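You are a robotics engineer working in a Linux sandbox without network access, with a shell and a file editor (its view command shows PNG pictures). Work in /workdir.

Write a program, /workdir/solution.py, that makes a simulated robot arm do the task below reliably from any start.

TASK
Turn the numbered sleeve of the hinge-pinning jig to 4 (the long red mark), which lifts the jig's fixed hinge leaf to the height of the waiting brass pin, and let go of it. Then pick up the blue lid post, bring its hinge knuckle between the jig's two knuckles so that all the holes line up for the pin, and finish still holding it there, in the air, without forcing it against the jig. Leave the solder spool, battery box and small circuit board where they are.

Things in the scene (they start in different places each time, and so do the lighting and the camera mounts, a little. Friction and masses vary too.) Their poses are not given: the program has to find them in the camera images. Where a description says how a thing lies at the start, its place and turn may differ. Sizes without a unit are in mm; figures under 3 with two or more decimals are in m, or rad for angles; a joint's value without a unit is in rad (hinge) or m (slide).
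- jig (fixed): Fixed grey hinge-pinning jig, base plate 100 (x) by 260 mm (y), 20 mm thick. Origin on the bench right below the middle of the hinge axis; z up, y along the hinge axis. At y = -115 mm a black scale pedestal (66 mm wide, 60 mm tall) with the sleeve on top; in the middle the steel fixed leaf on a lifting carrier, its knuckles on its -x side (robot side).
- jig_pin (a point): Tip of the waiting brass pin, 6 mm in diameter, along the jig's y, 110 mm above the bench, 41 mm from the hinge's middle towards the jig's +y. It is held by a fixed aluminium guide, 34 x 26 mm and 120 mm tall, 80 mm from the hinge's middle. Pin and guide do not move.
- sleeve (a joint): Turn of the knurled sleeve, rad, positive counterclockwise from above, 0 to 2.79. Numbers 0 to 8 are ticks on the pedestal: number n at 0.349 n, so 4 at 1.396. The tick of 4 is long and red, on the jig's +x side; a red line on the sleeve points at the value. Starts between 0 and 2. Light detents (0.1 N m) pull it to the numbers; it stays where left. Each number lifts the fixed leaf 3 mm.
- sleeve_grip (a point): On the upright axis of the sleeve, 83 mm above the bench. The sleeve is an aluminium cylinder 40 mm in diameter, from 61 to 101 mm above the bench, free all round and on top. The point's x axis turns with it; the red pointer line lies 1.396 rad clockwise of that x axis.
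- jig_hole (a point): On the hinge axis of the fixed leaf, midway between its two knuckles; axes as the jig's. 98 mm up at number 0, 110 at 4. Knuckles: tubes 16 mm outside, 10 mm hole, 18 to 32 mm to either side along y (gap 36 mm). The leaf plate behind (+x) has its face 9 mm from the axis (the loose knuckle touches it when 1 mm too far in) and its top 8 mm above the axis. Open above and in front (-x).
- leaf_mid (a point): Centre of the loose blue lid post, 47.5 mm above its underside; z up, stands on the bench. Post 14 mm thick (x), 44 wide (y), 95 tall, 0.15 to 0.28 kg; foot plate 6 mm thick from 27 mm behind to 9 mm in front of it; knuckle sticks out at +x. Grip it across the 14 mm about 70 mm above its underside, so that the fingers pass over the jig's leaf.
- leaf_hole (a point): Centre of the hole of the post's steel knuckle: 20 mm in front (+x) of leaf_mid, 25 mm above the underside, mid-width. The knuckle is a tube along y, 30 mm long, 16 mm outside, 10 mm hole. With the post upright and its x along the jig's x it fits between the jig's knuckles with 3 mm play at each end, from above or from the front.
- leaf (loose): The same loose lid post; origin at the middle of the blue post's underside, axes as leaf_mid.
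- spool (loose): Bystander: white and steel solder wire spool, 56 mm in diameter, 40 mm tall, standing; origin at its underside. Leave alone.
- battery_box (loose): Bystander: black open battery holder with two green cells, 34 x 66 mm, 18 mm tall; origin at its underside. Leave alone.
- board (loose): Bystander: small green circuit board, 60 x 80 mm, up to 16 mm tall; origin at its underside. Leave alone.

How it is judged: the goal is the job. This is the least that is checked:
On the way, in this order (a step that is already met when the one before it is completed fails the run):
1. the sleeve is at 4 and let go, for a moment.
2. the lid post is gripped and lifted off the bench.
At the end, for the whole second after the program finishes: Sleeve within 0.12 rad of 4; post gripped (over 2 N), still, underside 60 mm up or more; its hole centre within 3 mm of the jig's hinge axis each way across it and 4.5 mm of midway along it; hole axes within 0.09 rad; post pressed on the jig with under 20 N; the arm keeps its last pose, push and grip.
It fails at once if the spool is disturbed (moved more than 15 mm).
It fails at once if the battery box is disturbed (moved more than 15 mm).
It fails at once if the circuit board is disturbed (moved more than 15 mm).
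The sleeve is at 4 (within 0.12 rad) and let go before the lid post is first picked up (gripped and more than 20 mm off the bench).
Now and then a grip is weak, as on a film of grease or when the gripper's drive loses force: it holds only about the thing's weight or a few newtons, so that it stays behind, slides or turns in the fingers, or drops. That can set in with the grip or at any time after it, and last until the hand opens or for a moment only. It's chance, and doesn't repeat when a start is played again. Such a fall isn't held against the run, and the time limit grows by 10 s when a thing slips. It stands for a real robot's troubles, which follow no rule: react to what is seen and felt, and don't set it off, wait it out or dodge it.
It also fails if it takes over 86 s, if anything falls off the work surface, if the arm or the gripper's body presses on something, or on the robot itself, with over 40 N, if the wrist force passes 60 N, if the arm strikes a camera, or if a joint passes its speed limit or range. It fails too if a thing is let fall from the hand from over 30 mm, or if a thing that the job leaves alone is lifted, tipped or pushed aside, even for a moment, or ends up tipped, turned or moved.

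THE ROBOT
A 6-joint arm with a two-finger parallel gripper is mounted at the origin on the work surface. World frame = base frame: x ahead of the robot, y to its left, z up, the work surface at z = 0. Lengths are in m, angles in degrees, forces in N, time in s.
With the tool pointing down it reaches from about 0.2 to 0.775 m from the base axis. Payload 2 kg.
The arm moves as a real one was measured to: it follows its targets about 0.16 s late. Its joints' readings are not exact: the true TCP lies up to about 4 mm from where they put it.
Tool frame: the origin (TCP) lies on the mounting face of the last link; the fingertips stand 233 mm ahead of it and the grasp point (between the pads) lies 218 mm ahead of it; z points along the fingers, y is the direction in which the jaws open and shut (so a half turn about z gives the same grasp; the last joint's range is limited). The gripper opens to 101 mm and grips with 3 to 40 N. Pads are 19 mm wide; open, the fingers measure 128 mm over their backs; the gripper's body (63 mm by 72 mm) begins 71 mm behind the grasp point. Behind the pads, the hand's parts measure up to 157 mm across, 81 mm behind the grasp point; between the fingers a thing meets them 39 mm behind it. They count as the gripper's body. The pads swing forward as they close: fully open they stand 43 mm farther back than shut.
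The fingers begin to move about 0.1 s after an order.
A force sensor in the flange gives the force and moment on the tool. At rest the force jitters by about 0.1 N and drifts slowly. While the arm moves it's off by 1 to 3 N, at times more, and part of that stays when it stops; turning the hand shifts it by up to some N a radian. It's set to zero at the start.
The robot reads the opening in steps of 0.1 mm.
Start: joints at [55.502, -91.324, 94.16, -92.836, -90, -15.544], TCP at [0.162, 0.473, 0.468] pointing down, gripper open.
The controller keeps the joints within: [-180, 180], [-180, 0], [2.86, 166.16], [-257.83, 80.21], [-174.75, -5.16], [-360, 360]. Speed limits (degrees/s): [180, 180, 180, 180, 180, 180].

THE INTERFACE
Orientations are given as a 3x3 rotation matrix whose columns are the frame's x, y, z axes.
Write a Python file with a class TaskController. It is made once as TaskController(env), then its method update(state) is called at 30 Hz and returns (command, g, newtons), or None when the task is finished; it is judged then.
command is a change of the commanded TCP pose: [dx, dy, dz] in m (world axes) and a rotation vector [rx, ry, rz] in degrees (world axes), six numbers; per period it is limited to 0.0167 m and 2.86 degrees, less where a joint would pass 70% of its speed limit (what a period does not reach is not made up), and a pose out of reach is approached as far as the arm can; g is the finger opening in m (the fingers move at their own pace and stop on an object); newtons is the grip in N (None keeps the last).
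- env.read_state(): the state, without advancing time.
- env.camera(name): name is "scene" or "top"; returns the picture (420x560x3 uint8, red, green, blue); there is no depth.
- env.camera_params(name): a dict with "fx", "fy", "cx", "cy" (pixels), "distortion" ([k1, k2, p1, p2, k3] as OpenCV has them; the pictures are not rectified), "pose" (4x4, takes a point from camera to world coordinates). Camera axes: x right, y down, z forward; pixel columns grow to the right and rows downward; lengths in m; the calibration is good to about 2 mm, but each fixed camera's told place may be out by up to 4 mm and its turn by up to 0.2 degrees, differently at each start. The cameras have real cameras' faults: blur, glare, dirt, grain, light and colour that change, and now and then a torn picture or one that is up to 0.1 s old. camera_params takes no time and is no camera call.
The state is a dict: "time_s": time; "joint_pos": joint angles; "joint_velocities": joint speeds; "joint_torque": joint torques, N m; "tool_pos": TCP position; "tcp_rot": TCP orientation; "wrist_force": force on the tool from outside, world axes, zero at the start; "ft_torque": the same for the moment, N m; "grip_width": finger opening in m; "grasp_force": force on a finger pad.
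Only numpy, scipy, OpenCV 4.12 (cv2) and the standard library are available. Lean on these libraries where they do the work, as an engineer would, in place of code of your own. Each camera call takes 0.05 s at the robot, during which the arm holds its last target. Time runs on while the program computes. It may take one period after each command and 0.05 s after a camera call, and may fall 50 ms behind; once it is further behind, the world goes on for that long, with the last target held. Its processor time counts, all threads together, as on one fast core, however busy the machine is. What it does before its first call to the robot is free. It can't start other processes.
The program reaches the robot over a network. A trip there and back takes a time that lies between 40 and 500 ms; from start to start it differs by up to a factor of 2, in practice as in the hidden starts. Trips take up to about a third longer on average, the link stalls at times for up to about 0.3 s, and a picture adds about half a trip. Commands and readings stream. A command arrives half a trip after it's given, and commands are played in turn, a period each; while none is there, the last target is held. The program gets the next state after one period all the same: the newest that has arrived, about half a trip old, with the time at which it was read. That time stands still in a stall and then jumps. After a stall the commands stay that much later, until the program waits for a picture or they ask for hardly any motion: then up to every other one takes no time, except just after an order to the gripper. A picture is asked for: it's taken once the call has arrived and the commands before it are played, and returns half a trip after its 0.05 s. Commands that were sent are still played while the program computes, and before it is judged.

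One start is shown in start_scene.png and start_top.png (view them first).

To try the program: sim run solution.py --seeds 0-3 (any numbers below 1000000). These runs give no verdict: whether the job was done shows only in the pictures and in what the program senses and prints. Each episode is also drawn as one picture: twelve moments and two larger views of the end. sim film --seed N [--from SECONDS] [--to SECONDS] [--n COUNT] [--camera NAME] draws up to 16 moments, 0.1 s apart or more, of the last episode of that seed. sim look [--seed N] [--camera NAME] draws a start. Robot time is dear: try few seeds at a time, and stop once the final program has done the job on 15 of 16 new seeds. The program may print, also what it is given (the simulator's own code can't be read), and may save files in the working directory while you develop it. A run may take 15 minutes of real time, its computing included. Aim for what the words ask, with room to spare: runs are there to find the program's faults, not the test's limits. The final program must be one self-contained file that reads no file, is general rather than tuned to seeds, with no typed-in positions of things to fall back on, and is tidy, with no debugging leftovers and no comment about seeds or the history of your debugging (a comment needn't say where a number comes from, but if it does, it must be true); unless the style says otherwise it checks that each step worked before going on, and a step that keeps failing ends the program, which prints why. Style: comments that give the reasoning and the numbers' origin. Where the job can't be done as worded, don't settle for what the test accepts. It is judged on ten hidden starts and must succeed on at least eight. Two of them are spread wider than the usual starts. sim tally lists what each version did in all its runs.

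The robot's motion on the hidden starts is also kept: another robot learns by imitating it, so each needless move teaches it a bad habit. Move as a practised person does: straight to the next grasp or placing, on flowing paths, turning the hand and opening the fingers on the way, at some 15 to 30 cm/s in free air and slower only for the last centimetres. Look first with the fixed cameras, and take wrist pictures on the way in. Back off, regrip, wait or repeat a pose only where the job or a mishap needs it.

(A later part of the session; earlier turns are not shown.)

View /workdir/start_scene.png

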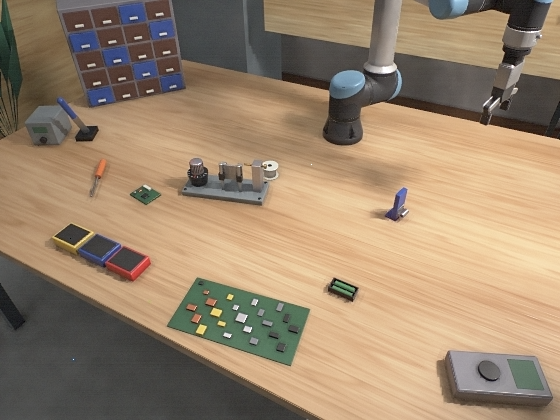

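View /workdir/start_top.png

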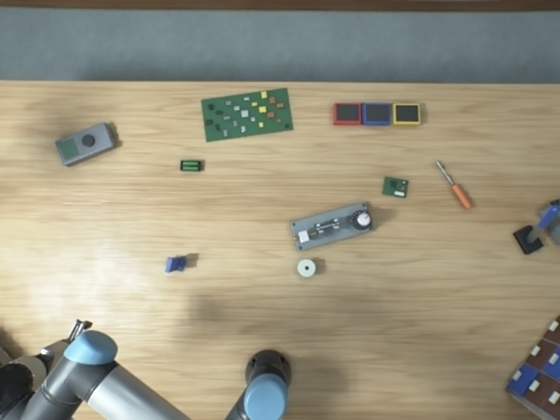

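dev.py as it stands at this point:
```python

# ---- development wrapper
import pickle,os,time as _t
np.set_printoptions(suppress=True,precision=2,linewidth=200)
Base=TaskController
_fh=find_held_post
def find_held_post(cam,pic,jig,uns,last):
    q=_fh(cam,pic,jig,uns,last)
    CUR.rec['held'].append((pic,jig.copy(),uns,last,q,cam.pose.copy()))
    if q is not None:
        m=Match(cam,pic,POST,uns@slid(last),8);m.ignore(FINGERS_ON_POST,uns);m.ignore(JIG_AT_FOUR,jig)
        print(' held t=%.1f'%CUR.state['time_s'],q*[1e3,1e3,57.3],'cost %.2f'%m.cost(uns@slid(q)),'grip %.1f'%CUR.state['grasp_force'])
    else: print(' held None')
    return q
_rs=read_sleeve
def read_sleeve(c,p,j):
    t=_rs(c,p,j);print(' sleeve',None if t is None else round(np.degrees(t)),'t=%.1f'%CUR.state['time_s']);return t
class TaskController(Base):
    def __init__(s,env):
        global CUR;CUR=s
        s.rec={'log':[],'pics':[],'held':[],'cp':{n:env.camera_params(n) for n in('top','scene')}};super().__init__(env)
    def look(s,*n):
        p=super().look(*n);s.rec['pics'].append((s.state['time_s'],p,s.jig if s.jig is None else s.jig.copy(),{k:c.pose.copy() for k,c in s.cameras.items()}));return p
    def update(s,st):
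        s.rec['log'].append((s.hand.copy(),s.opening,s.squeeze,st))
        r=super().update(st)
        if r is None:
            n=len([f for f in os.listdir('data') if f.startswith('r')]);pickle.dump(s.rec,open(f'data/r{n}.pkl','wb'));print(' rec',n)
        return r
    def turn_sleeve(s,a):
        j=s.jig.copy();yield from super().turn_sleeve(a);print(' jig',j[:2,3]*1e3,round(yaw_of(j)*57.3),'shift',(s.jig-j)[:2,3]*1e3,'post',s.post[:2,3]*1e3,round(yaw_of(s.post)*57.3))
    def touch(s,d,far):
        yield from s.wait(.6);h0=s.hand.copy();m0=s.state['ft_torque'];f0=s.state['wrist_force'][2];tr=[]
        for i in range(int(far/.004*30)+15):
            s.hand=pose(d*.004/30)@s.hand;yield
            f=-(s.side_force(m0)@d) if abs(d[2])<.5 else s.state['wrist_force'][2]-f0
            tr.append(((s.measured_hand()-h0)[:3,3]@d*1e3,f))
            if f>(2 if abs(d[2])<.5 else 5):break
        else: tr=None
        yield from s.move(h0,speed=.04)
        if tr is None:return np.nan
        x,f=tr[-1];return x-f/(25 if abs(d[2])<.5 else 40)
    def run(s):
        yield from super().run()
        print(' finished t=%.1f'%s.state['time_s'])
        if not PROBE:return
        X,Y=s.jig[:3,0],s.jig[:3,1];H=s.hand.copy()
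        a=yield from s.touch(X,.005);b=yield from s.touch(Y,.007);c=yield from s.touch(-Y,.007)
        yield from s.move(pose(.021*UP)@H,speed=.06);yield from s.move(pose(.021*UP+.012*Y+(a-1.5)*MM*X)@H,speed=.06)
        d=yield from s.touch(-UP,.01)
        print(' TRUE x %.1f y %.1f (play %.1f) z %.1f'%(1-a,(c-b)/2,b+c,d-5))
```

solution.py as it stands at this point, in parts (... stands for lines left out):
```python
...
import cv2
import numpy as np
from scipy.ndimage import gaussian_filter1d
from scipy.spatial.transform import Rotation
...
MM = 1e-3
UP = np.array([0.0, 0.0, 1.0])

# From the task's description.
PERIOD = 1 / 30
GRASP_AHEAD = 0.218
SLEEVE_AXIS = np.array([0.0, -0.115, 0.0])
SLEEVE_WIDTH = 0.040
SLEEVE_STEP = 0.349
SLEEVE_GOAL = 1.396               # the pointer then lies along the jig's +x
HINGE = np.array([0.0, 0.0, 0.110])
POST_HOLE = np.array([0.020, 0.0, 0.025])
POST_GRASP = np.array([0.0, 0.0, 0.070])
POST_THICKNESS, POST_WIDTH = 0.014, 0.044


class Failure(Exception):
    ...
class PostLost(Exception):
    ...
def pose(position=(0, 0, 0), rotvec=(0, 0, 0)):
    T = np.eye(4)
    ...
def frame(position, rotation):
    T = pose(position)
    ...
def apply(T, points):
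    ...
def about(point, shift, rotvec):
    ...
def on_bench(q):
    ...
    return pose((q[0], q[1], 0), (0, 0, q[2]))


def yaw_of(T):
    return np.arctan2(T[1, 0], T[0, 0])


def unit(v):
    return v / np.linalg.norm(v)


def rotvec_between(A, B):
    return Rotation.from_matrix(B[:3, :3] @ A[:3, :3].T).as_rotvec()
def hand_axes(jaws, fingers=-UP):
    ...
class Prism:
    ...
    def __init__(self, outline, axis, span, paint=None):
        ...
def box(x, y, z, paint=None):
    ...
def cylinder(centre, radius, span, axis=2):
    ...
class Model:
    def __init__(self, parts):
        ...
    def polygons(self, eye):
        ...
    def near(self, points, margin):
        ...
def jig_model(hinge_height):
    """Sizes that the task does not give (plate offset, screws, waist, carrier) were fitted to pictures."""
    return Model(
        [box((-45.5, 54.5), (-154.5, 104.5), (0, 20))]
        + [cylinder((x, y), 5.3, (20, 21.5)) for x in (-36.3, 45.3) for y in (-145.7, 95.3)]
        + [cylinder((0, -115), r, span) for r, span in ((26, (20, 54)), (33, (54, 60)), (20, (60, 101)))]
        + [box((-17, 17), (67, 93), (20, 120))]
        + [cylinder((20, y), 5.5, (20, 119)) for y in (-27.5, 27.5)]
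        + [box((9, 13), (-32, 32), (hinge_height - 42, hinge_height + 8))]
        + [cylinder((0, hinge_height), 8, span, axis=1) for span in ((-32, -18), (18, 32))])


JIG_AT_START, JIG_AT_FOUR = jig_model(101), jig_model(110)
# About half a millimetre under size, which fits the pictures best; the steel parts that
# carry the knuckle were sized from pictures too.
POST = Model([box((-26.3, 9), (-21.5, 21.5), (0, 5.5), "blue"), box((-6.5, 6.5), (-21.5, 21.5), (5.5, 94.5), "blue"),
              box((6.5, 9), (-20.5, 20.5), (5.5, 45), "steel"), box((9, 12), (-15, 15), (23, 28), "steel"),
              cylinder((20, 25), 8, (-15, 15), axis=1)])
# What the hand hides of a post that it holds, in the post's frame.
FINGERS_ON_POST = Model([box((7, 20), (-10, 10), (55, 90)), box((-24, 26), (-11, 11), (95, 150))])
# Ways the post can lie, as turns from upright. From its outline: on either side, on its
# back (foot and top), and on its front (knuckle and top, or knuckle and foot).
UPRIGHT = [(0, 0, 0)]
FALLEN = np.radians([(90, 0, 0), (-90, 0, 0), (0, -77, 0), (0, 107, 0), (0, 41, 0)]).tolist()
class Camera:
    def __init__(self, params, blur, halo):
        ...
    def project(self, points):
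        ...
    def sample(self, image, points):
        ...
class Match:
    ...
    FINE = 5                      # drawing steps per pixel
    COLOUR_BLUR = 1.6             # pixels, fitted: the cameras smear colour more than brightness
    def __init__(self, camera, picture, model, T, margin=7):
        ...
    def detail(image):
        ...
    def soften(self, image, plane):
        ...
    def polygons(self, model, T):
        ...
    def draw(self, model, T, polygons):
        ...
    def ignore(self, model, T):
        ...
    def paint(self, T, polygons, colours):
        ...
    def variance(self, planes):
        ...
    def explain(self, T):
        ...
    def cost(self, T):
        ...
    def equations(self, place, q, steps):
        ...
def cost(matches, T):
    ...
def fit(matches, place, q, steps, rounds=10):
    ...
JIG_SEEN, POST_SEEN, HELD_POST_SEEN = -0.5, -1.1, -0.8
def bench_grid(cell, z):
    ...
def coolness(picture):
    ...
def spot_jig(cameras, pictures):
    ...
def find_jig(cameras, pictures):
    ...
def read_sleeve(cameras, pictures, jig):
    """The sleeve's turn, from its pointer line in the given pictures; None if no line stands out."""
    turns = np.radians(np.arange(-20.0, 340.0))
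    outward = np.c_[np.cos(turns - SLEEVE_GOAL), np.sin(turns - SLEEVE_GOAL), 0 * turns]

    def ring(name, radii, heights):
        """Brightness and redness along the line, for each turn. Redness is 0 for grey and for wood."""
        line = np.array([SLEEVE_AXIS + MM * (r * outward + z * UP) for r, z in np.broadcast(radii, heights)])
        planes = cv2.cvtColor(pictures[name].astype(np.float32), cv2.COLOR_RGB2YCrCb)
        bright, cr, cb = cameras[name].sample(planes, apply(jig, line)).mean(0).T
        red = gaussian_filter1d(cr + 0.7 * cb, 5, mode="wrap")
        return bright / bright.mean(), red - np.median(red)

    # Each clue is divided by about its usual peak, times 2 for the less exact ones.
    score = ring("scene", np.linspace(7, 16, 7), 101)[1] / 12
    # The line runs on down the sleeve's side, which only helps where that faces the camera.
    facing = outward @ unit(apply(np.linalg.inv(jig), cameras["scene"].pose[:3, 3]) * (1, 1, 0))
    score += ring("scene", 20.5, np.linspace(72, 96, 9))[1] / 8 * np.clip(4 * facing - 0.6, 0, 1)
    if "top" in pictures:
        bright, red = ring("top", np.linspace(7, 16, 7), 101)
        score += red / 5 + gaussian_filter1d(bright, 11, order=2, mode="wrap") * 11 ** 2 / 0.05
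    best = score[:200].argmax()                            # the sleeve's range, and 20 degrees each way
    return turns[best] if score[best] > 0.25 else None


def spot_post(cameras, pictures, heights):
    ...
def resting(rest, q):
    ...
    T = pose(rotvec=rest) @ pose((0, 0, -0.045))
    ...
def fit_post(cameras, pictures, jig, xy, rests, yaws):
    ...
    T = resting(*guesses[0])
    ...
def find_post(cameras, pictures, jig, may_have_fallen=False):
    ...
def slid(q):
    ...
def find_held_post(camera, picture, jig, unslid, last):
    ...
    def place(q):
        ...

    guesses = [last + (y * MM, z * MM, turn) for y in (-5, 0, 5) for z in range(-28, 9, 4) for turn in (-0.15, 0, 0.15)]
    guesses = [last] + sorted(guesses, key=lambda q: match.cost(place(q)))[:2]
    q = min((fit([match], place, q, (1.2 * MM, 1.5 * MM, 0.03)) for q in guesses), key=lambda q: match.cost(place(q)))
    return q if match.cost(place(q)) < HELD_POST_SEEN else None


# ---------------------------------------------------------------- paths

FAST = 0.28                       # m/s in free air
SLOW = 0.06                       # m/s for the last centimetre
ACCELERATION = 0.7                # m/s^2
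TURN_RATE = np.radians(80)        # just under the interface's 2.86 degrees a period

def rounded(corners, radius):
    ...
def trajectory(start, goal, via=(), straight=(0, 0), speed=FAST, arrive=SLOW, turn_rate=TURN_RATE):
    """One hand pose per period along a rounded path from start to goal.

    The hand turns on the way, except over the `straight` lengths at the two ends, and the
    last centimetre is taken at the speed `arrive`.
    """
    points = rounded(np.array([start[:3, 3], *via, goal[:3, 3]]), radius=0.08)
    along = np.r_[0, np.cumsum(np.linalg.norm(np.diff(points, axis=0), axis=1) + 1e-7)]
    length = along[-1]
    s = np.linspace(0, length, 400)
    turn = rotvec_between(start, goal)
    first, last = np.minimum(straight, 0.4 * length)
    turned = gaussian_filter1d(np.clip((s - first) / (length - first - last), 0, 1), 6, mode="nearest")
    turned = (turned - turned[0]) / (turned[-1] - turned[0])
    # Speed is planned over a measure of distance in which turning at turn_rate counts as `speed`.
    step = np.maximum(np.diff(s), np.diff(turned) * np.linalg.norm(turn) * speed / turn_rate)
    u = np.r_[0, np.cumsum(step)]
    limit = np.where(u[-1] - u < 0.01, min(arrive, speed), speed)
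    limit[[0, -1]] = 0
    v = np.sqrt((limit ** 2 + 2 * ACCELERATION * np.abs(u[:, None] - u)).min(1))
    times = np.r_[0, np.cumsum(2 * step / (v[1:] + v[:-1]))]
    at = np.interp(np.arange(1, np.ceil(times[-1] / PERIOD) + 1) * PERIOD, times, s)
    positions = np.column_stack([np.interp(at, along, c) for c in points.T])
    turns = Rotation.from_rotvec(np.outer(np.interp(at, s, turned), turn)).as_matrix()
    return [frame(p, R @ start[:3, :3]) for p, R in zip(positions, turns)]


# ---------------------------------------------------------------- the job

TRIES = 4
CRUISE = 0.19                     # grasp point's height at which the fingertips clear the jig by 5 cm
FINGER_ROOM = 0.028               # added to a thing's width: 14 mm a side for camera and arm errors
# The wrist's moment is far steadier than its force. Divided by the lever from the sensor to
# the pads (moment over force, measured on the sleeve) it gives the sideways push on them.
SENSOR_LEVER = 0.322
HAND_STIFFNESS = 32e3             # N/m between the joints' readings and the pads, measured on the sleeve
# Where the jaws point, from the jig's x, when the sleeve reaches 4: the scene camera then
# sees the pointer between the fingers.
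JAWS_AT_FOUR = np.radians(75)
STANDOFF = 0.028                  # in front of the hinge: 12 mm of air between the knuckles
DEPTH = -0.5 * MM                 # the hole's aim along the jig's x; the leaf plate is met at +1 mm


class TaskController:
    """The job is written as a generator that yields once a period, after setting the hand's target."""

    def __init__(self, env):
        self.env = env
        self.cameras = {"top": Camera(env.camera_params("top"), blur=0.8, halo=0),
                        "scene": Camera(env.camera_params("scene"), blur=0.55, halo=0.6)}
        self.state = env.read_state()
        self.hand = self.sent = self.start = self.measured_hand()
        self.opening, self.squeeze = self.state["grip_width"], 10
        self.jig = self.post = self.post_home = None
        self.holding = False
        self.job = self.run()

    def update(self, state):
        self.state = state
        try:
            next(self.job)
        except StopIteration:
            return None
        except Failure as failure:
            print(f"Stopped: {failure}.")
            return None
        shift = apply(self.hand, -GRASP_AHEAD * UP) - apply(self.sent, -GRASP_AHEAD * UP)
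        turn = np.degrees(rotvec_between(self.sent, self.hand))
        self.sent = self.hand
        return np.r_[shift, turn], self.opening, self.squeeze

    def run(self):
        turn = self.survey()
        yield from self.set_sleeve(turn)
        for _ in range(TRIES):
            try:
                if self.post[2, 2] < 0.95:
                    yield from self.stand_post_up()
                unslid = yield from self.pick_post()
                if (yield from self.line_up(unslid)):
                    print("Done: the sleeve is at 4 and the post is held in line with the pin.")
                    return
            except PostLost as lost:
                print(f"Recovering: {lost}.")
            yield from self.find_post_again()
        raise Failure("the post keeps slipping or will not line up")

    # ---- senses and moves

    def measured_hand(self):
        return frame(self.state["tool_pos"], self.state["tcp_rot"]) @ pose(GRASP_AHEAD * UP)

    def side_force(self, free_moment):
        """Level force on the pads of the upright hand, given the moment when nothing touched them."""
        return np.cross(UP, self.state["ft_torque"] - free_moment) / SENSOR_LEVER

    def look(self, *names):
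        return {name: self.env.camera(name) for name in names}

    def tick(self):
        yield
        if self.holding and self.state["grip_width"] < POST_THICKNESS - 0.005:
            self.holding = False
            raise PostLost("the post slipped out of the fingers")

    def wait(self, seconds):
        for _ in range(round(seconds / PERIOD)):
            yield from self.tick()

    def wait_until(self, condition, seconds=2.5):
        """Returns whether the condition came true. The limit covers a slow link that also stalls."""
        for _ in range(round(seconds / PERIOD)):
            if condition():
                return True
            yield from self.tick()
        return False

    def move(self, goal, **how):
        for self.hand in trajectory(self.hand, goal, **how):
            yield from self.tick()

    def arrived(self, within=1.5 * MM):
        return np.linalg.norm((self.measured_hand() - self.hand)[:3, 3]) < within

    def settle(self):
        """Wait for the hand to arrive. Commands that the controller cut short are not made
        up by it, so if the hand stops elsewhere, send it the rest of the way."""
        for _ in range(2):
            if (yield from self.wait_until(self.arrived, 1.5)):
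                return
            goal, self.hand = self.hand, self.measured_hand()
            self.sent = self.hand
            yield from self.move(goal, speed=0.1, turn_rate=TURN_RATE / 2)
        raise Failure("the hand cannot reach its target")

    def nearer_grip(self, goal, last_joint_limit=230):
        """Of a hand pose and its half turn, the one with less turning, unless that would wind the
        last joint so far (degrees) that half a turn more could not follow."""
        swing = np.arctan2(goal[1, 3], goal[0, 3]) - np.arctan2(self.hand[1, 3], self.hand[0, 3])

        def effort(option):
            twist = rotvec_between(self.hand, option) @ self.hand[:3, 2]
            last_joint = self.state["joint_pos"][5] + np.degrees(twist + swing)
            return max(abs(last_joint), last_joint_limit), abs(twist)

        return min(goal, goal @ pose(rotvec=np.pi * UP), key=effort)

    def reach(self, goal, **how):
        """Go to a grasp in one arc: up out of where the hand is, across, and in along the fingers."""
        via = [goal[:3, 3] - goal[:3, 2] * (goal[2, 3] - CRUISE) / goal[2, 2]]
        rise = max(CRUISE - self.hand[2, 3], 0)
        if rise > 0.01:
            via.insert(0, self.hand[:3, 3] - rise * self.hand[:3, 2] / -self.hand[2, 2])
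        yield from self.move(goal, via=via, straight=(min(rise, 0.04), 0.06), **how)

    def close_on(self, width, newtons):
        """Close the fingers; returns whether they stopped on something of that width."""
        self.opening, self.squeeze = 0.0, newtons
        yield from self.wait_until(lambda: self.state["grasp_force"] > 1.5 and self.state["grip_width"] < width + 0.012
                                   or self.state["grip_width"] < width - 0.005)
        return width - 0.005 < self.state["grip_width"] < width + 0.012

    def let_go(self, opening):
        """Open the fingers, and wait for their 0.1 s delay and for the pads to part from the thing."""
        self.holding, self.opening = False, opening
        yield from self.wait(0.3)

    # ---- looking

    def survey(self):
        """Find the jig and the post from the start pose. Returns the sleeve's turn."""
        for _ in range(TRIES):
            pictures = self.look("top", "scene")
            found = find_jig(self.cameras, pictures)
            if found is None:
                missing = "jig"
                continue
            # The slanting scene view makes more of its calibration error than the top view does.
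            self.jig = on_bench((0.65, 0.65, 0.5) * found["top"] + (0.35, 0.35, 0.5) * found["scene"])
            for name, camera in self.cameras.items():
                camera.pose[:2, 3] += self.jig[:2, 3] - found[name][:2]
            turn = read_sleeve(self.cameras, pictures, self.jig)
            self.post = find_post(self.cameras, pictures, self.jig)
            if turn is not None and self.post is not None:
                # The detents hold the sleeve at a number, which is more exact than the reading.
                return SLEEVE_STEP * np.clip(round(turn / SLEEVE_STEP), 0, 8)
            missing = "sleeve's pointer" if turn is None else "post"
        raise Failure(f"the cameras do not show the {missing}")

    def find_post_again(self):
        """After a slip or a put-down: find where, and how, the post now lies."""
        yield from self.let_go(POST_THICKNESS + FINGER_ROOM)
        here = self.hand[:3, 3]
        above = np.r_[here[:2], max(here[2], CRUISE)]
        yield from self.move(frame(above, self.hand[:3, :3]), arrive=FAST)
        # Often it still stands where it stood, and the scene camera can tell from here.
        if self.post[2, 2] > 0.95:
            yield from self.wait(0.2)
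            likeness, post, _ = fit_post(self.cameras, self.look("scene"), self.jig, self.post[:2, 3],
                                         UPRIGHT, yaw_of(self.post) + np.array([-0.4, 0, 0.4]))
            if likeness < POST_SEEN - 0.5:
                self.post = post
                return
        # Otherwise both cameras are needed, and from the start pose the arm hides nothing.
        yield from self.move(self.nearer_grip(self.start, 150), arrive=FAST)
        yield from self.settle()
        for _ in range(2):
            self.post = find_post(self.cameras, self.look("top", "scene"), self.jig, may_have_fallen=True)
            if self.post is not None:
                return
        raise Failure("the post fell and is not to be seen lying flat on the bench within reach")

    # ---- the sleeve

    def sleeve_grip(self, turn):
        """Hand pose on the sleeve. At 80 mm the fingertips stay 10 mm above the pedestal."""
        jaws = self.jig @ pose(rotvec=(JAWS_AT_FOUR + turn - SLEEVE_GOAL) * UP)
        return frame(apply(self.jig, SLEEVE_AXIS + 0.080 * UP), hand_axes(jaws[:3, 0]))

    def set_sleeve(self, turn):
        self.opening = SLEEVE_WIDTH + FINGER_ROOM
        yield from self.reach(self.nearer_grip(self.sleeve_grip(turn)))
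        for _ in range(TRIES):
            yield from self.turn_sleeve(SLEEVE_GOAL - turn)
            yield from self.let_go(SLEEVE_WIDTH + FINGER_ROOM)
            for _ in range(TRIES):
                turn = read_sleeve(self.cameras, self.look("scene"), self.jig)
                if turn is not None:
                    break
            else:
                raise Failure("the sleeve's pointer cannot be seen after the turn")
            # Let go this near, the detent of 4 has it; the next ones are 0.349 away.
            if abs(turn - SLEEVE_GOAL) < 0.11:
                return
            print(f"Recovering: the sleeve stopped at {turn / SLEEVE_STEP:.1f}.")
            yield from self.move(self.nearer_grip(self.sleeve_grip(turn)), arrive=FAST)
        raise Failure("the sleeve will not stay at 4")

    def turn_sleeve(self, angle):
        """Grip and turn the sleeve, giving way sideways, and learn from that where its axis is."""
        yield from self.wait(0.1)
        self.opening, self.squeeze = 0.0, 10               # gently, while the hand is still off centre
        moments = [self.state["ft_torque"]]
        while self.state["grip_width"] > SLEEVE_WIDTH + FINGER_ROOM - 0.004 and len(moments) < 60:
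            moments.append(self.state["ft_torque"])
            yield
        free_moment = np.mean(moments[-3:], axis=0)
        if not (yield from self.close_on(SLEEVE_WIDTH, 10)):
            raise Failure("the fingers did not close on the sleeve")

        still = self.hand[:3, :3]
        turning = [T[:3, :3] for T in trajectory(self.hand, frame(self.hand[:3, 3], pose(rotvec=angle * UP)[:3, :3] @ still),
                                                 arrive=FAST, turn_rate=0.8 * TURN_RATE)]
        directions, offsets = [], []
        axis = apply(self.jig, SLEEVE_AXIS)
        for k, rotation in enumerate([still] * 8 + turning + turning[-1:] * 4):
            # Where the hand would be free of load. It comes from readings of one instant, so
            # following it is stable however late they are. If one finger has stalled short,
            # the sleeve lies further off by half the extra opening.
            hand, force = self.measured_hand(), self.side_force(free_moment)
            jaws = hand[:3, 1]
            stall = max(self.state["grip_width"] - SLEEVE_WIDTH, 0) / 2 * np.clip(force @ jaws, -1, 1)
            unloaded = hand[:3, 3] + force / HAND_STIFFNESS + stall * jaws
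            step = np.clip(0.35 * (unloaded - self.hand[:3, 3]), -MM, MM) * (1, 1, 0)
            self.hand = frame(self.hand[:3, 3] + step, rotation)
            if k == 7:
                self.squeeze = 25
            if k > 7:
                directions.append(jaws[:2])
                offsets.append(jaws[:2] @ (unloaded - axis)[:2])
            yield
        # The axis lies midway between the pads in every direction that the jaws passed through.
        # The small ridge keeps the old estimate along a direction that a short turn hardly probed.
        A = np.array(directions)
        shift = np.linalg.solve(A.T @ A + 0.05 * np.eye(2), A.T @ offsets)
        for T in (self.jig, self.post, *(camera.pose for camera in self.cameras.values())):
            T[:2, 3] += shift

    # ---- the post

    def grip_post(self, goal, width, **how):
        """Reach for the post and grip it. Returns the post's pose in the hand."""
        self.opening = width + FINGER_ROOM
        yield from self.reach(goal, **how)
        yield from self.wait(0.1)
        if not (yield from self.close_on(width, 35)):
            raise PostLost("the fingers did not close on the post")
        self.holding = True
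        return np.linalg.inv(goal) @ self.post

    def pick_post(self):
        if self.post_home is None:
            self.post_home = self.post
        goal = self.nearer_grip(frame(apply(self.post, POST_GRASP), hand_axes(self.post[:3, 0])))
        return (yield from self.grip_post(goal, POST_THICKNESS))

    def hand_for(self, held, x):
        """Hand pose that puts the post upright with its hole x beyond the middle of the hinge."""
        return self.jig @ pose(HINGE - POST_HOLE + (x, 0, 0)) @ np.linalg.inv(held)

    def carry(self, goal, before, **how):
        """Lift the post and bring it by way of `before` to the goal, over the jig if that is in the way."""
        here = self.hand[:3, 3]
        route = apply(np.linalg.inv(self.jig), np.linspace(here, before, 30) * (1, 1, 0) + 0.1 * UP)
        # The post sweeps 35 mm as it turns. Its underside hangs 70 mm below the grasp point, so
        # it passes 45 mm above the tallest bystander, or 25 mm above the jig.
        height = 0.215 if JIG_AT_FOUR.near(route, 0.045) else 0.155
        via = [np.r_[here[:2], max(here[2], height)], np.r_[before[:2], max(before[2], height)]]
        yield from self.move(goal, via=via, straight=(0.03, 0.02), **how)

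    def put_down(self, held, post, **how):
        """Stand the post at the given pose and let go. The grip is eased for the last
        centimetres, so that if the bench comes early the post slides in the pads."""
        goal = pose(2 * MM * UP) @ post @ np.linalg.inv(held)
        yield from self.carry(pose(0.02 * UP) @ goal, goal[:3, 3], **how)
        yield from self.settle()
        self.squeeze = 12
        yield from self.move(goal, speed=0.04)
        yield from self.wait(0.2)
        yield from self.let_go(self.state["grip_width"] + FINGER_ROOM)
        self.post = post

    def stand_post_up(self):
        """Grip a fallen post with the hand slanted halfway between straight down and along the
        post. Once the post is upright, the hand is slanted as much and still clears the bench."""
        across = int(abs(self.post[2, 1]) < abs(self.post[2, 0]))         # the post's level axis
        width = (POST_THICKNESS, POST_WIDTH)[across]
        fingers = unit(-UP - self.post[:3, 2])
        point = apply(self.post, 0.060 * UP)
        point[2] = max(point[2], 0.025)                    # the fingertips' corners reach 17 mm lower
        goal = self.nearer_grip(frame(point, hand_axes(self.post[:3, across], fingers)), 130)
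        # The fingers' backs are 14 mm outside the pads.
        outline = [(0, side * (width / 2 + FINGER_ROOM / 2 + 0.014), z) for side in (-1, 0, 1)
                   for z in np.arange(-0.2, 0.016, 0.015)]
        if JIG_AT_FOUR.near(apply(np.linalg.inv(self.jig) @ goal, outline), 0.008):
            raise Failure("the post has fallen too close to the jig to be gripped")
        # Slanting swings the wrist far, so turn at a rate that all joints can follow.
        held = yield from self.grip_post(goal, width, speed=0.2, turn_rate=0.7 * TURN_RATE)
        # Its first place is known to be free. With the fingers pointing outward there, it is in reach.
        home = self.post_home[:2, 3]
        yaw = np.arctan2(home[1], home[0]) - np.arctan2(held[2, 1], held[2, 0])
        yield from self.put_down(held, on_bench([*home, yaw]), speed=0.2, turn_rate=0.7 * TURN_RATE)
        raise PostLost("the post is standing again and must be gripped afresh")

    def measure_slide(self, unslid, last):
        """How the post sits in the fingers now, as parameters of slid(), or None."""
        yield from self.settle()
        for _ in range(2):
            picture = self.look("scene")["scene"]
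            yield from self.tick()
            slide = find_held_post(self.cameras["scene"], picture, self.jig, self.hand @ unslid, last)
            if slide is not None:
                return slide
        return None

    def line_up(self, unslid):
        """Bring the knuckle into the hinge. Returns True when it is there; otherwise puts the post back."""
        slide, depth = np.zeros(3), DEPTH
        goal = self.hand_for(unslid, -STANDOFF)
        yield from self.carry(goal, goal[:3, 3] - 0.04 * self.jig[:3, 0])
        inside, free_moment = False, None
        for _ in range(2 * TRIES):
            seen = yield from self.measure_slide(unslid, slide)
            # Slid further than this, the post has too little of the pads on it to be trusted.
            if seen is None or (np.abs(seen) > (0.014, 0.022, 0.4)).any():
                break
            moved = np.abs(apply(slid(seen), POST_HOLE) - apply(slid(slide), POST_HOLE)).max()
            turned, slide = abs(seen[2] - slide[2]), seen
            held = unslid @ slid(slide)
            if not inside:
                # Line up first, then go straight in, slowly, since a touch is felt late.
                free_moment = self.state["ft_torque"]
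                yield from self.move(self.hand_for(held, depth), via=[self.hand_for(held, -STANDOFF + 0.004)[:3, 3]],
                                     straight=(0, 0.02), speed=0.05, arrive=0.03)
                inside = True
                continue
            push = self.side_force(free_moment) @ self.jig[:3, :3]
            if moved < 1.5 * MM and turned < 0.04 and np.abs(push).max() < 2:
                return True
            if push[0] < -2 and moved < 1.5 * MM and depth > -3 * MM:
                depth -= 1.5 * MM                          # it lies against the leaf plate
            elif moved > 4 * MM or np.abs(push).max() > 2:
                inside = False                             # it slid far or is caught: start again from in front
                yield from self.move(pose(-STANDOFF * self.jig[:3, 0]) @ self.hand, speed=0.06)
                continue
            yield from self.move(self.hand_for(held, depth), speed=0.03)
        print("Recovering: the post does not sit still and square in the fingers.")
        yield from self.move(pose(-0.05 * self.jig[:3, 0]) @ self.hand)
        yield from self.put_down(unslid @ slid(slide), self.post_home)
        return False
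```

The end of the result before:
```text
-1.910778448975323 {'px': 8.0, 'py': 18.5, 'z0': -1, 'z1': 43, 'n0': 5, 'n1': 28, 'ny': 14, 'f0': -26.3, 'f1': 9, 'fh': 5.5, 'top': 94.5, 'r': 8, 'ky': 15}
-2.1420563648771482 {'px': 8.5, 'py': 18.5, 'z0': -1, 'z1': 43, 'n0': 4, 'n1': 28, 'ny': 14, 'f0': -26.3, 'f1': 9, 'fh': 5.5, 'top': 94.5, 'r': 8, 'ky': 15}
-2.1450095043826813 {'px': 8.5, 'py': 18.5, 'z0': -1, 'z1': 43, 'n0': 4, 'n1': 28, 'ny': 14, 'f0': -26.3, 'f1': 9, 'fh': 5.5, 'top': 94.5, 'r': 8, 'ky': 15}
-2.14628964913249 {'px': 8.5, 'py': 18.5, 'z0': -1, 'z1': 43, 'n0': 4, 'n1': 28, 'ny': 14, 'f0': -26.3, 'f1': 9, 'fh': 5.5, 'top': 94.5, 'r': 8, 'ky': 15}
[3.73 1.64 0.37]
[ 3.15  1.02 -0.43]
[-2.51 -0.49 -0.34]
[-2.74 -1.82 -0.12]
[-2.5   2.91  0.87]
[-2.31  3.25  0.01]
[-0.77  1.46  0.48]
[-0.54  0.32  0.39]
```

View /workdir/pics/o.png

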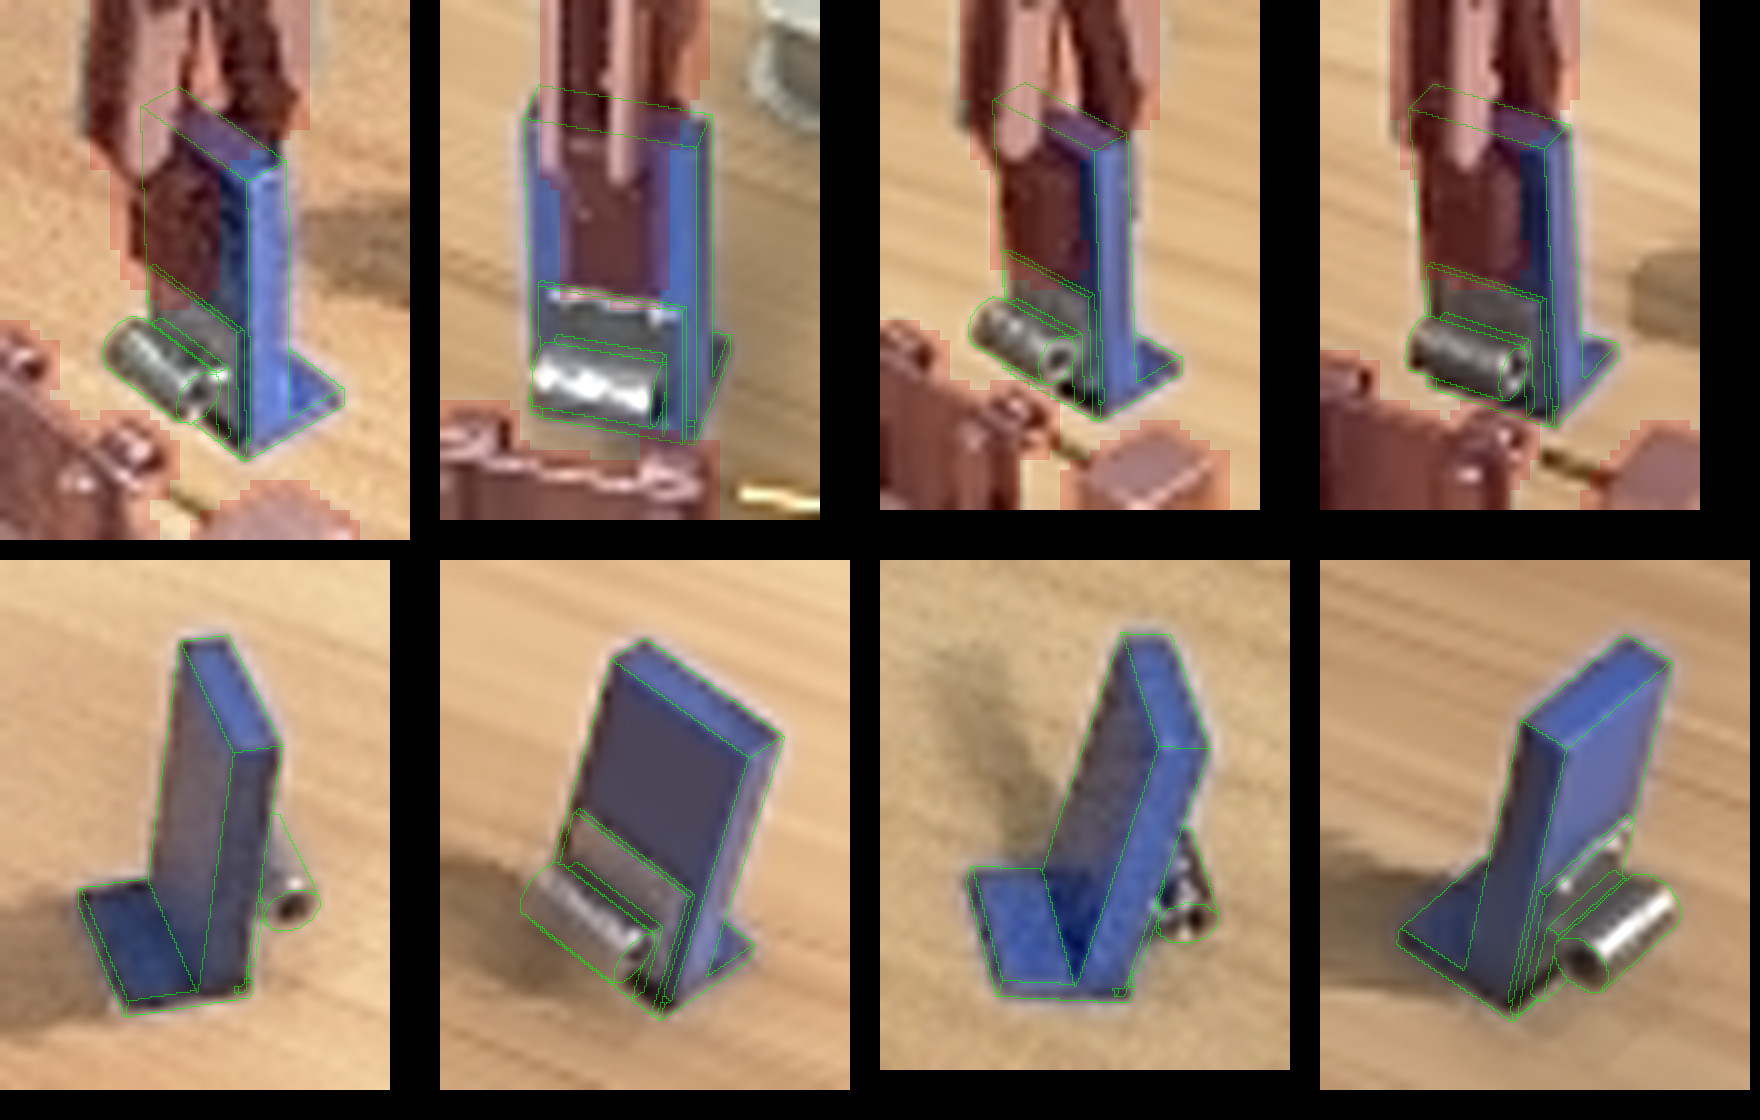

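```bash
cd /workdir; python3 - <<'E'
s=open('solution.py').read()
def rep(a,b):
    global s
    assert s.count(a)==1,a
    s=s.replace(a,b)
def between(a,b,new):
    global s
    i=s.index(a);j=s.index(b,i) if b else len(s)
    s=s[:i]+new+s[j:]
rep('box((6.5, 9), (-20.5, 20.5), (5.5, 45), "steel"), box((9, 12), (-15, 15), (23, 28), "steel")','box((6.5, 8.5), (-18.5, 18.5), (5.5, 43), "steel"), box((8.5, 12), (-14, 14), (10, 28), "steel")')
between('    def run(self):','    # ---- senses','''    def run(self):
        turn = self.survey()
        yield from self.set_sleeve(turn)
        for _ in range(TRIES):
            try:
                if not is_upright(self.post):
                    yield from self.stand_post_up()
                elif (yield from self.fetch_post()):
                    print("Done: the sleeve is at 4 and the post is held in line with the pin.")
                    return
            except PostLost as lost:
                print(f"Recovering: {lost}.")
            yield from self.find_post_again()
        raise Failure("the post keeps slipping or will not line up")

''')
rep('''def unit(v):''','''def is_upright(T):
    return T[2, 2] > 0.95


def unit(v):''')
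rep("if self.post[2, 2] > 0.95:","if is_upright(self.post):")
rep("TRIES = 4\n","TRIES = 5\n")
rep('''    def move(self, goal, **how):
        for self.hand in trajectory(self.hand, goal, **how):
            yield from self.tick()
''','''    def move(self, goal, unless=lambda: False, **how):
        """Returns False if the move was given up because `unless` came true."""
        for self.hand in trajectory(self.hand, goal, **how):
            yield from self.tick()
            if unless():
                return False
        return True
''')
rep('''        # Otherwise both cameras are needed, and from the start pose the arm hides nothing.
        yield from self.move(self.nearer_grip(self.start, 150), arrive=FAST)
        yield from self.settle()
''','''        yield from self.clear_the_view()
''')
rep('''        here = self.hand[:3, 3]
        above = np.r_[here[:2], max(here[2], CRUISE)]
        yield from self.move(frame(above, self.hand[:3, :3]), arrive=FAST)
''','''        yield from self.move(frame(self.overhead(), self.hand[:3, :3]), arrive=FAST)
''')
rep('''    def find_post_again(self):''','''    def clear_the_view(self):
        """From the start pose the arm hides nothing from either camera."""
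        yield from self.move(self.nearer_grip(self.start, 150), via=[self.overhead()], straight=(0.04, 0), arrive=FAST)
        yield from self.settle()

    def find_post_again(self):''')
between('    def reach(self','    def close_on','''    def overhead(self, height=CRUISE):
        """The point straight above the hand at the given height, or the hand's own if that is higher."""
        return np.r_[self.hand[:2, 3], max(self.hand[2, 3], height)]

    def reach(self, goal, **how):
        """Go to a grasp in one arc: up out of where the hand is, across, and in along the fingers."""
        via = [goal[:3, 3] - goal[:3, 2] * (goal[2, 3] - CRUISE) / goal[2, 2]]
        low = self.hand[2, 3] < CRUISE - 0.01
        yield from self.move(goal, via=[self.overhead()] * int(low) + via, straight=(0.04 * low, 0.06), **how)

''')
between('    def set_sleeve','    # ---- the post','''    def set_sleeve(self, turn):
        self.opening = SLEEVE_WIDTH + FINGER_ROOM
        for _ in range(TRIES):
            grip = self.nearer_grip(self.sleeve_grip(turn))
            around_it = np.linalg.norm((grip - self.hand)[:3, 3]) < 0.01
            yield from self.move(grip, arrive=FAST) if around_it else self.reach(grip)
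            clicked = yield from self.turn_sleeve(SLEEVE_GOAL - turn)
            yield from self.let_go(SLEEVE_WIDTH + FINGER_ROOM)
            turn = read_sleeve(self.cameras, self.look("scene"), self.jig)
            if turn == SLEEVE_GOAL and clicked:
                return
            # The scene camera alone can be a number out, so if it shows 4 after a turn that
            # felt wrong, or shows nothing, let the top camera see the pointer as well.
            if turn in (SLEEVE_GOAL, None):
                yield from self.clear_the_view()
                turn = read_sleeve(self.cameras, self.look("top", "scene"), self.jig)
                if turn is None:
                    raise Failure("the sleeve's pointer cannot be seen after the turn")
                if turn == SLEEVE_GOAL:
                    return
            print(f"Recovering: the sleeve stopped at {turn / SLEEVE_STEP:.0f}.")
        raise Failure("the sleeve will not stay at 4")

    def give_way(self, free_moment, rotation):
        """Steer the hand on the sleeve towards where it would be free of side load, and return that place.

        It is worked out from readings of one instant, so following it is stable however late they are.
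        """
        hand, force = self.measured_hand(), self.side_force(free_moment)
        jaws = hand[:3, 1]
        # If one finger has stalled short, the sleeve lies further off by half the extra opening.
        stall = max(self.state["grip_width"] - SLEEVE_WIDTH, 0) / 2 * np.clip(force @ jaws, -1, 1)
        unloaded = hand[:3, 3] + force / HAND_STIFFNESS + stall * jaws
        step = np.clip(0.35 * (unloaded - self.hand[:3, 3]), -MM, MM) * (1, 1, 0)
        self.hand = frame(self.hand[:3, 3] + step, rotation)
        return unloaded

    def turn_sleeve(self, angle):
        """Grip and turn the sleeve, and learn where its axis is. Returns whether it was felt to follow."""
        yield from self.wait(0.1)
        self.opening, self.squeeze = 0.0, 10               # gently, while the hand is still off centre
        yield from self.wait_until(lambda: self.state["grip_width"] < SLEEVE_WIDTH + FINGER_ROOM - 0.002)
        # The arm is now at rest, and unless a late reading skipped ahead, nothing touches the pads.
        free_moment = self.untouched_moment
        if not (yield from self.close_on(SLEEVE_WIDTH, 10)):
            raise Failure("the fingers did not close on the sleeve")
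        still = self.hand[:3, :3]
        for k in range(45):
            self.give_way(free_moment, still)
            yield
            if k >= 5 and self.state["grip_width"] < SLEEVE_WIDTH + 0.003:
                break
        self.squeeze = 25                                  # ample for the 0.25 N m measured at a detent

        goal = frame(self.hand[:3, 3], pose(rotvec=angle * UP)[:3, :3] @ still)
        path = [self.hand] * 2 + trajectory(self.hand, goal, arrive=FAST, turn_rate=0.8 * TURN_RATE) + [goal] * 5
        felt = []
        for target in path:
            unloaded = self.give_way(free_moment, target[:3, :3])
            hand = self.measured_hand()
            felt.append((hand[:2, 1], unloaded[:2], rotvec_between(path[0], hand)[2], self.state["ft_torque"][2]))
            yield
        jaws, places, turned, twist = map(np.array, zip(*felt))

        # The axis lies midway between the pads in every direction that the jaws passed through.
        # The small ridge keeps the old estimate along a direction that a short turn hardly probed.
        moving = np.abs(turned) > 0.01
        A, offsets = jaws[moving], (jaws * (places - apply(self.jig, SLEEVE_AXIS)[:2])).sum(1)[moving]
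        shift = np.linalg.solve(A.T @ A + 0.05 * np.eye(2), A.T @ offsets)
        for T in (self.jig, self.post, *(camera.pose for camera in self.cameras.values())):
            T[:2, 3] += shift
        return follows_detents(turned, twist)

''')
rep('''        yield from self.wait_until(lambda: self.state["grip_width"] < SLEEVE_WIDTH + FINGER_ROOM - 0.002)
        # The arm is now at rest, and unless a late reading skipped ahead, nothing touches the pads.
        free_moment = self.untouched_moment
        if not (yield from self.close_on(SLEEVE_WIDTH, 10)):
            raise Failure("the fingers did not close on the sleeve")
''','''        free_moment = self.untouched_moment
''')
rep('''        self.opening, self.squeeze = 0.0, 10               # gently, while the hand is still off centre
''','''        if not (yield from self.close_on(SLEEVE_WIDTH, 10)):         # gently, while still off centre
            raise Failure("the fingers did not close on the sleeve")
''')
between('    def close_on','    def let_go','''    def close_on(self, width, newtons):
        """Close the fingers; returns whether they stopped on something of about that width."""
        self.opening, self.squeeze = 0.0, newtons
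        for _ in range(round(2.5 / PERIOD)):
            if self.state["grip_width"] > width + FINGER_ROOM - 0.004:
                self.untouched_moment = self.state["ft_torque"]
            elif self.state["grasp_force"] > 1.5 and self.state["grip_width"] < width + 0.022:
                break
            yield
        return width - 0.005 < self.state["grip_width"] < width + 0.022

''')
rep("        self.holding = False\n        self.job","        self.untouched_moment = self.state[\"ft_torque\"]\n        self.holding, self.weak_periods = False, 0\n        self.job")
rep('''        yield
        if self.holding and''','''        """Let one period pass, keeping watch on a held post."""
        yield
        weak = self.holding and self.state["grasp_force"] < 0.55 * self.squeeze
        self.weak_periods = self.weak_periods + 1 if weak else 0
        if self.holding and''')
rep('''    def wait(self, seconds):''','''    def grip_is_weak(self):
        """A sound grip reads 85 % or more of the order, once the first periods are past."""
        return self.weak_periods >= 3

    def wait(self, seconds):''')
rep('''                # The detents hold the sleeve at a number, which is more exact than the reading.
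                return SLEEVE_STEP * np.clip(round(turn / SLEEVE_STEP), 0, 8)''','''                return turn''')
rep('''    return turns[best] if score[best] > 0.25 else None
''','''    # The detents hold the sleeve at a number, which is more exact than the reading.
    return SLEEVE_STEP * np.clip(round(turns[best] / SLEEVE_STEP), 0, 8) if score[best] > 0.25 else None


def follows_detents(turned, twist):
    """Whether the twisting moment rose and fell in step with the hand's turn throughout, as it
    does only if the sleeve went along. The wave measures 0.13 N m, on 0.015 N m of noise."""
    under_way = np.abs(turned) > 0.05
    wave = -0.13 * np.sin(2 * np.pi * turned[under_way] / SLEEVE_STEP)
    return under_way.sum() > 3 and np.std(twist[under_way] - wave) < 0.055
''')
rep("SLEEVE_GOAL = 1.396  ","SLEEVE_GOAL = 4 * SLEEVE_STEP  ")
s=s.replace("4 * SLEEVE_STEP               #","4 * SLEEVE_STEP     #")
rep("close_on(width, 35)","close_on(width, 38)")
between('    def pick_post','    def hand_for','')
between('    def carry','    def put_down','''    def carry(self, goal, before, **how):
        """Lift the post and bring it by way of `before` to the goal, over the jig if that is in the way."""
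        route = np.linspace(self.hand[:3, 3], before, 30) * (1, 1, 0) + 0.1 * UP
        # The post sweeps 35 mm as it turns. Its underside hangs 70 mm below the grasp point, so
        # it passes 45 mm above the tallest bystander, or 25 mm above the jig.
        height = 0.215 if JIG_AT_FOUR.near(apply(np.linalg.inv(self.jig), route), 0.045) else 0.155
        via = [self.overhead(height), np.r_[before[:2], max(before[2], height)]]
        return (yield from self.move(goal, via=via, straight=(0.03, 0.02), **how))

''')
between('    def put_down','    def stand_post_up','''    def put_down(self, held, post, **how):
        """Stand the post at the given pose and let go. The grip is eased for the last
        centimetres, so that if the bench comes early the post slides in the pads."""
        goal = pose(MM * UP) @ post @ np.linalg.inv(held)
        if np.linalg.norm((goal - self.hand)[:2, 3]) > 0.03 or np.linalg.norm(rotvec_between(self.hand, goal)) > 0.3:
            yield from self.carry(pose(0.025 * UP) @ goal, goal[:3, 3], **how)
            yield from self.settle()
        self.squeeze = 15
        yield from self.move(goal, speed=0.12, arrive=0.04)
        yield from self.wait(0.2)
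        yield from self.let_go(self.state["grip_width"] + FINGER_ROOM)
        self.post = post

''')
rep('''        raise PostLost("the post is standing again and must be gripped afresh")
''','')
between('    def measure_slide',None,'''    def measure_slide(self, unslid, last):
        """How the post sits in the fingers, as parameters of slid(). None if it cannot be
        seen, or has slid so far that too little of the pads is on it."""
        yield from self.settle()
        for _ in range(2):
            picture = self.look("scene")["scene"]
            slide = find_held_post(self.cameras["scene"], picture, self.jig, self.hand @ unslid, last)
            yield from self.tick()
            if slide is not None:
                return slide if (np.abs(slide) < (0.014, 0.022, 0.4)).all() else None
        return None

    def fetch_post(self):
        """Pick the post up and line it up in the hinge. If that fails, put it back and return False."""
        self.post_home = self.post if self.post_home is None else self.post_home
        grasp = self.nearer_grip(frame(apply(self.post, POST_GRASP), hand_axes(self.post[:3, 0])))
        held = unslid = yield from self.grip_post(grasp, POST_THICKNESS)

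        def weak_from_the_start():
            return self.grip_is_weak() and np.linalg.norm((self.hand - grasp)[:2, 3]) < 0.03

        goal = self.hand_for(unslid, -STANDOFF)
        if not (yield from self.carry(goal, goal[:3, 3] - 0.04 * self.jig[:3, 0], unless=weak_from_the_start)):
            print("Recovering: the grip is weak, so the post goes back down.")
            yield from self.put_down(unslid, self.post)
            return False
        slide = np.zeros(3)
        for _ in range(3):
            slide = yield from self.measure_slide(unslid, slide)
            if slide is None or self.grip_is_weak():
                break
            held = unslid @ slid(weigh_slide(slide))
            if (yield from self.insert(held, unslid, slide)):
                return True
            yield from self.move(pose(-STANDOFF * self.jig[:3, 0]) @ self.hand, speed=SLOW)
        print("Recovering: the post is not held firm and square, so it goes back to be gripped afresh.")
        yield from self.move(pose(-0.04 * self.jig[:3, 0]) @ self.hand, arrive=FAST)
        yield from self.put_down(held, self.post_home)
        return False

    def insert(self, held, unslid, slide):
        """From in front of the hinge, line up and go in. Returns whether the post then sits there free."""
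        free_moment = self.state["ft_torque"]

        def push():
            return self.side_force(free_moment) @ self.jig[:3, :3]

        # Slowly, since a touch is felt up to half a second late.
        if not (yield from self.move(self.hand_for(held, DEPTH), via=[self.hand_for(held, 0.005 - STANDOFF)[:3, 3]],
                                     straight=(0, 0.02), speed=0.045, arrive=0.03,
                                     unless=lambda: np.linalg.norm(push()) > 4)):
            return False
        now = yield from self.measure_slide(unslid, slide)
        if push()[0] < -1.5:                               # it lies against the leaf plate: ease off
            yield from self.move(self.hand_for(held, DEPTH - 1.5 * MM))
            yield from self.wait(0.7)
        if now is None or self.grip_is_weak() or np.linalg.norm(push()) > 2:
            return False
        # The jig now hides part of the post, which by itself moves the fit by up to 1.5 mm.
        drift = apply(slid(now), POST_HOLE) - apply(slid(slide), POST_HOLE)
        return np.abs(drift).max() < 2.2 * MM and abs(now[2] - slide[2]) < 0.05
''')
rep('''# ---------------------------------------------------------------- paths''','''def weigh_slide(seen):
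    """The slide to act on. The post was picked off the bench that the jig stands on, so unless it
    has slipped, the arm knows its height better than the camera does (both checked by touching
    the jig). A small change of height therefore counts only in part, and a large one in full."""
    return seen * (1, np.interp(abs(seen[1]), (2.5 * MM, 4.5 * MM), (0.35, 1)), 1)


# ---------------------------------------------------------------- paths''')
open('solution.py','w').write(s)

s=open('dev.py').read()
rep("yield from super().turn_sleeve(a);print(","ok=yield from super().turn_sleeve(a);print(")
rep("round(yaw_of(s.post)*57.3))","round(yaw_of(s.post)*57.3));return ok")
rep("        print(' TRUE","        s.rec['true']=(1-a,(c-b)/2,d-5)\n        print(' TRUE")
rep("class TaskController(Base):",'''_fd=follows_detents
def follows_detents(t,m):
    u=np.abs(t)>.05;print(' clicks std %.3f over %.0f'%(np.std(m[u]+.13*np.sin(18*t[u])),t[-1]*57.3));return _fd(t,m)
class TaskController(Base):''')
rep("            n=len([f for f in os.listdir('data') if f.startswith('r')]);","            n=int(abs(s.rec['cp']['top']['pose'][0,3])*1e7)%100000*1000+int(st['time_s']*10);")
open('dev.py','w').write(s)
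E
(cat solution.py dev.py; echo PROBE=True) > x.py; sim run x.py --seeds 4-11 | grep -v drawn
```

```text
seed 4: ran (27.49 s, 0.72 s of it while the program computed)
  peaks (forces smoothed over 0.04 s; joint_speed as a share of its limit): {'wrist_N': 14.0, 'joint_speed': 0.39}
  printed:
     sleeve 20 t=0.0
     clicks std 0.022 over 53
     jig [517.52 -38.16] -14 shift [1.1  2.87] post [463.88 420.15] -25
     sleeve 80 t=7.5
     held t=14.6 [-1.46  2.32 -0.47] cost -1.58 grip 34.1
     held t=16.4 [-1.72  1.89  0.01] cost -1.89 grip 34.1
    Done: the sleeve is at 4 and the post is held in line with the pin.
     finished t=16.9
     TRUE x -0.2 y -0.1 (play 6.4) z -0.1
     rec 60278259
seed 5: ran (25.3 s, 0.74 s of it while the program computed)
  peaks (forces smoothed over 0.04 s; joint_speed as a share of its limit): {'wrist_N': 21.48, 'joint_speed': 0.35}
  printed:
     sleeve 0 t=0.0
     clicks std 0.033 over 77
     jig [460.64  50.4 ] -7 shift [-1.59  2.95] post [398.2  368.76] 119
     sleeve 80 t=7.0
     held t=13.2 [2.65 1.97 0.31] cost -1.47 grip 33.2
     held t=14.7 [2.25 0.67 0.4 ] cost -1.47 grip 33.1
    Done: the sleeve is at 4 and the post is held in line with the pin.
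     finished t=15.1
     TRUE x -0.8 y -0.1 (play 6.3) z -0.5
     rec 42967238
seed 6: ran (27.92 s, 0.95 s of it while the program computed)
  peaks (forces smoothed over 0.04 s; joint_speed as a share of its limit): {'wrist_N': 12.55, 'joint_speed': 0.4}
  printed:
     sleeve 40 t=0.0
     clicks std 0.026 over 37
     jig [472.25 -84.01] -4 shift [-2.29  3.69] post [501.18 199.88] 132
     sleeve 80 t=6.9
     held t=13.1 [0.74 3.93 2.09] cost -1.12 grip 33.6
     held t=14.6 [1.06 1.38 0.85] cost -0.99 grip 33.6
     held t=16.0 [0.66 3.05 1.57] cost -1.04 grip 33.6
     held t=17.6 [1.1  2.16 0.91] cost -1.05 grip 33.6
    Done: the sleeve is at 4 and the post is held in line with the pin.
     finished t=18.0
     TRUE x -0.5 y -1.1 (play 6.2) z -1.5
     rec 23477263
seed 7: ran (25.1 s, 0.81 s of it while the program computed)
  peaks (forces smoothed over 0.04 s; joint_speed as a share of its limit): {'wrist_N': 12.15, 'joint_speed': 0.35}
  printed:
     sleeve 20 t=0.0
     clicks std 0.024 over 57
     jig [566.22  13.05] -9 shift [-0.63  3.38] post [511.34 322.43] 73
     sleeve 80 t=7.3
     held t=13.4 [-0.28  3.41  1.05] cost -1.43 grip 33.3
     held t=14.9 [-0.13  2.48  0.78] cost -2.15 grip 33.4
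    Done: the sleeve is at 4 and the post is held in line with the pin.
     finished t=15.3
     TRUE x -0.7 y -0.6 (play 6.3) z -2.1
     rec 26810236
seed 8: ran (45.03 s, 0.93 s of it while the program computed)
  peaks (forces smoothed over 0.04 s; joint_speed as a share of its limit): {'wrist_N': 15.09, 'joint_speed': 0.45}
  printed:
     sleeve 40 t=0.0
     clicks std 0.058 over 34
     jig [533.61  53.21] 10 shift [-3.68  2.88] post [442.81 245.62] 18
     sleeve 80 t=6.8
     sleeve 80 t=10.6
     held t=16.1 [ 0.46  0.47 -0.38] cost -1.45 grip 33.1
     held t=17.6 [ 0.42 -1.74  0.25] cost -1.79 grip 33.1
     held t=19.0 [ 0.47  0.47 -0.37] cost -1.47 grip 33.2
     held t=20.5 [ 0.41 -1.83  0.31] cost -1.71 grip 33.1
     held t=21.8 [ 0.47  0.45 -0.35] cost -1.46 grip 33.1
     held t=23.3 [ 0.29 -1.9   0.1 ] cost -1.67 grip 33.6
    Recovering: the post is not held firm and square, so it goes back to be gripped afresh.
     held t=32.7 [ 0.73  0.5  -0.4 ] cost -1.44 grip 35.5
     held t=34.2 [ 0.67 -1.67  0.26] cost -1.71 grip 35.5
    Done: the sleeve is at 4 and the post is held in line with the pin.
     finished t=34.6
     TRUE x -0.3 y -0.1 (play 6.4) z 0.4
     rec 63405435
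seed 9: ran (7.66 s, 2.83 s of it while the program computed)
  peaks (forces smoothed over 0.04 s; joint_speed as a share of its limit): {'wrist_N': 0.02, 'joint_speed': 0.0}
  printed:
     sleeve 20 t=0.0
     sleeve 20 t=0.0
     sleeve 20 t=0.0
     sleeve 20 t=0.0
     sleeve 20 t=0.0
    Stopped: the cameras do not show the post.
     rec 34431000
seed 10: ran (24.46 s, 0.68 s of it while the program computed)
  peaks (forces smoothed over 0.04 s; joint_speed as a share of its limit): {'wrist_N': 23.71, 'joint_speed': 0.35}
  printed:
     sleeve 20 t=0.0
     clicks std 0.036 over 51
     jig [549.04 -44.89] -12 shift [-2.96  1.58] post [393.24 245.3 ] 31
     sleeve 80 t=7.2
     held t=13.1 [0.48 3.66 1.67] cost -1.46 grip 32.8
     held t=14.6 [0.47 1.96 0.3 ] cost -1.91 grip 32.8
    Done: the sleeve is at 4 and the post is held in line with the pin.
     finished t=15.1
     TRUE x -0.7 y -1.1 (play 6.1) z -3.4
     rec 9985229
seed 11: ran (32.92 s, 0.72 s of it while the program computed)
  peaks (forces smoothed over 0.04 s; joint_speed as a share of its limit): {'wrist_N': 17.33, 'joint_speed': 0.6}
  printed:
     sleeve 0 t=0.0
     clicks std 0.022 over 76
     jig [437.28 -54.14] -16 shift [1.78 3.74] post [462.4  298.54] 167
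     sleeve 60 t=7.4
    Recovering: the sleeve stopped at 3.
     clicks std 0.013 over 16
     jig [439.06 -50.4 ] -16 shift [-0.04  0.03] post [462.36 298.57] 167
     sleeve 100 t=10.5
    Recovering: the sleeve stopped at 5.
     clicks std 0.007 over -16
     jig [439.01 -50.37] -16 shift [0.04 0.04] post [462.39 298.61] 167
     sleeve 80 t=13.6
     held t=20.6 [2.72 1.38 0.78] cost -2.00 grip 33.7
     held t=22.2 [2.22 2.7  1.29] cost -1.52 grip 33.8
    Done: the sleeve is at 4 and the post is held in line with the pin.
     finished t=22.7
     TRUE x 0.0 y -0.6 (play 6.3) z 0.1
     rec 23957314
8 run
```

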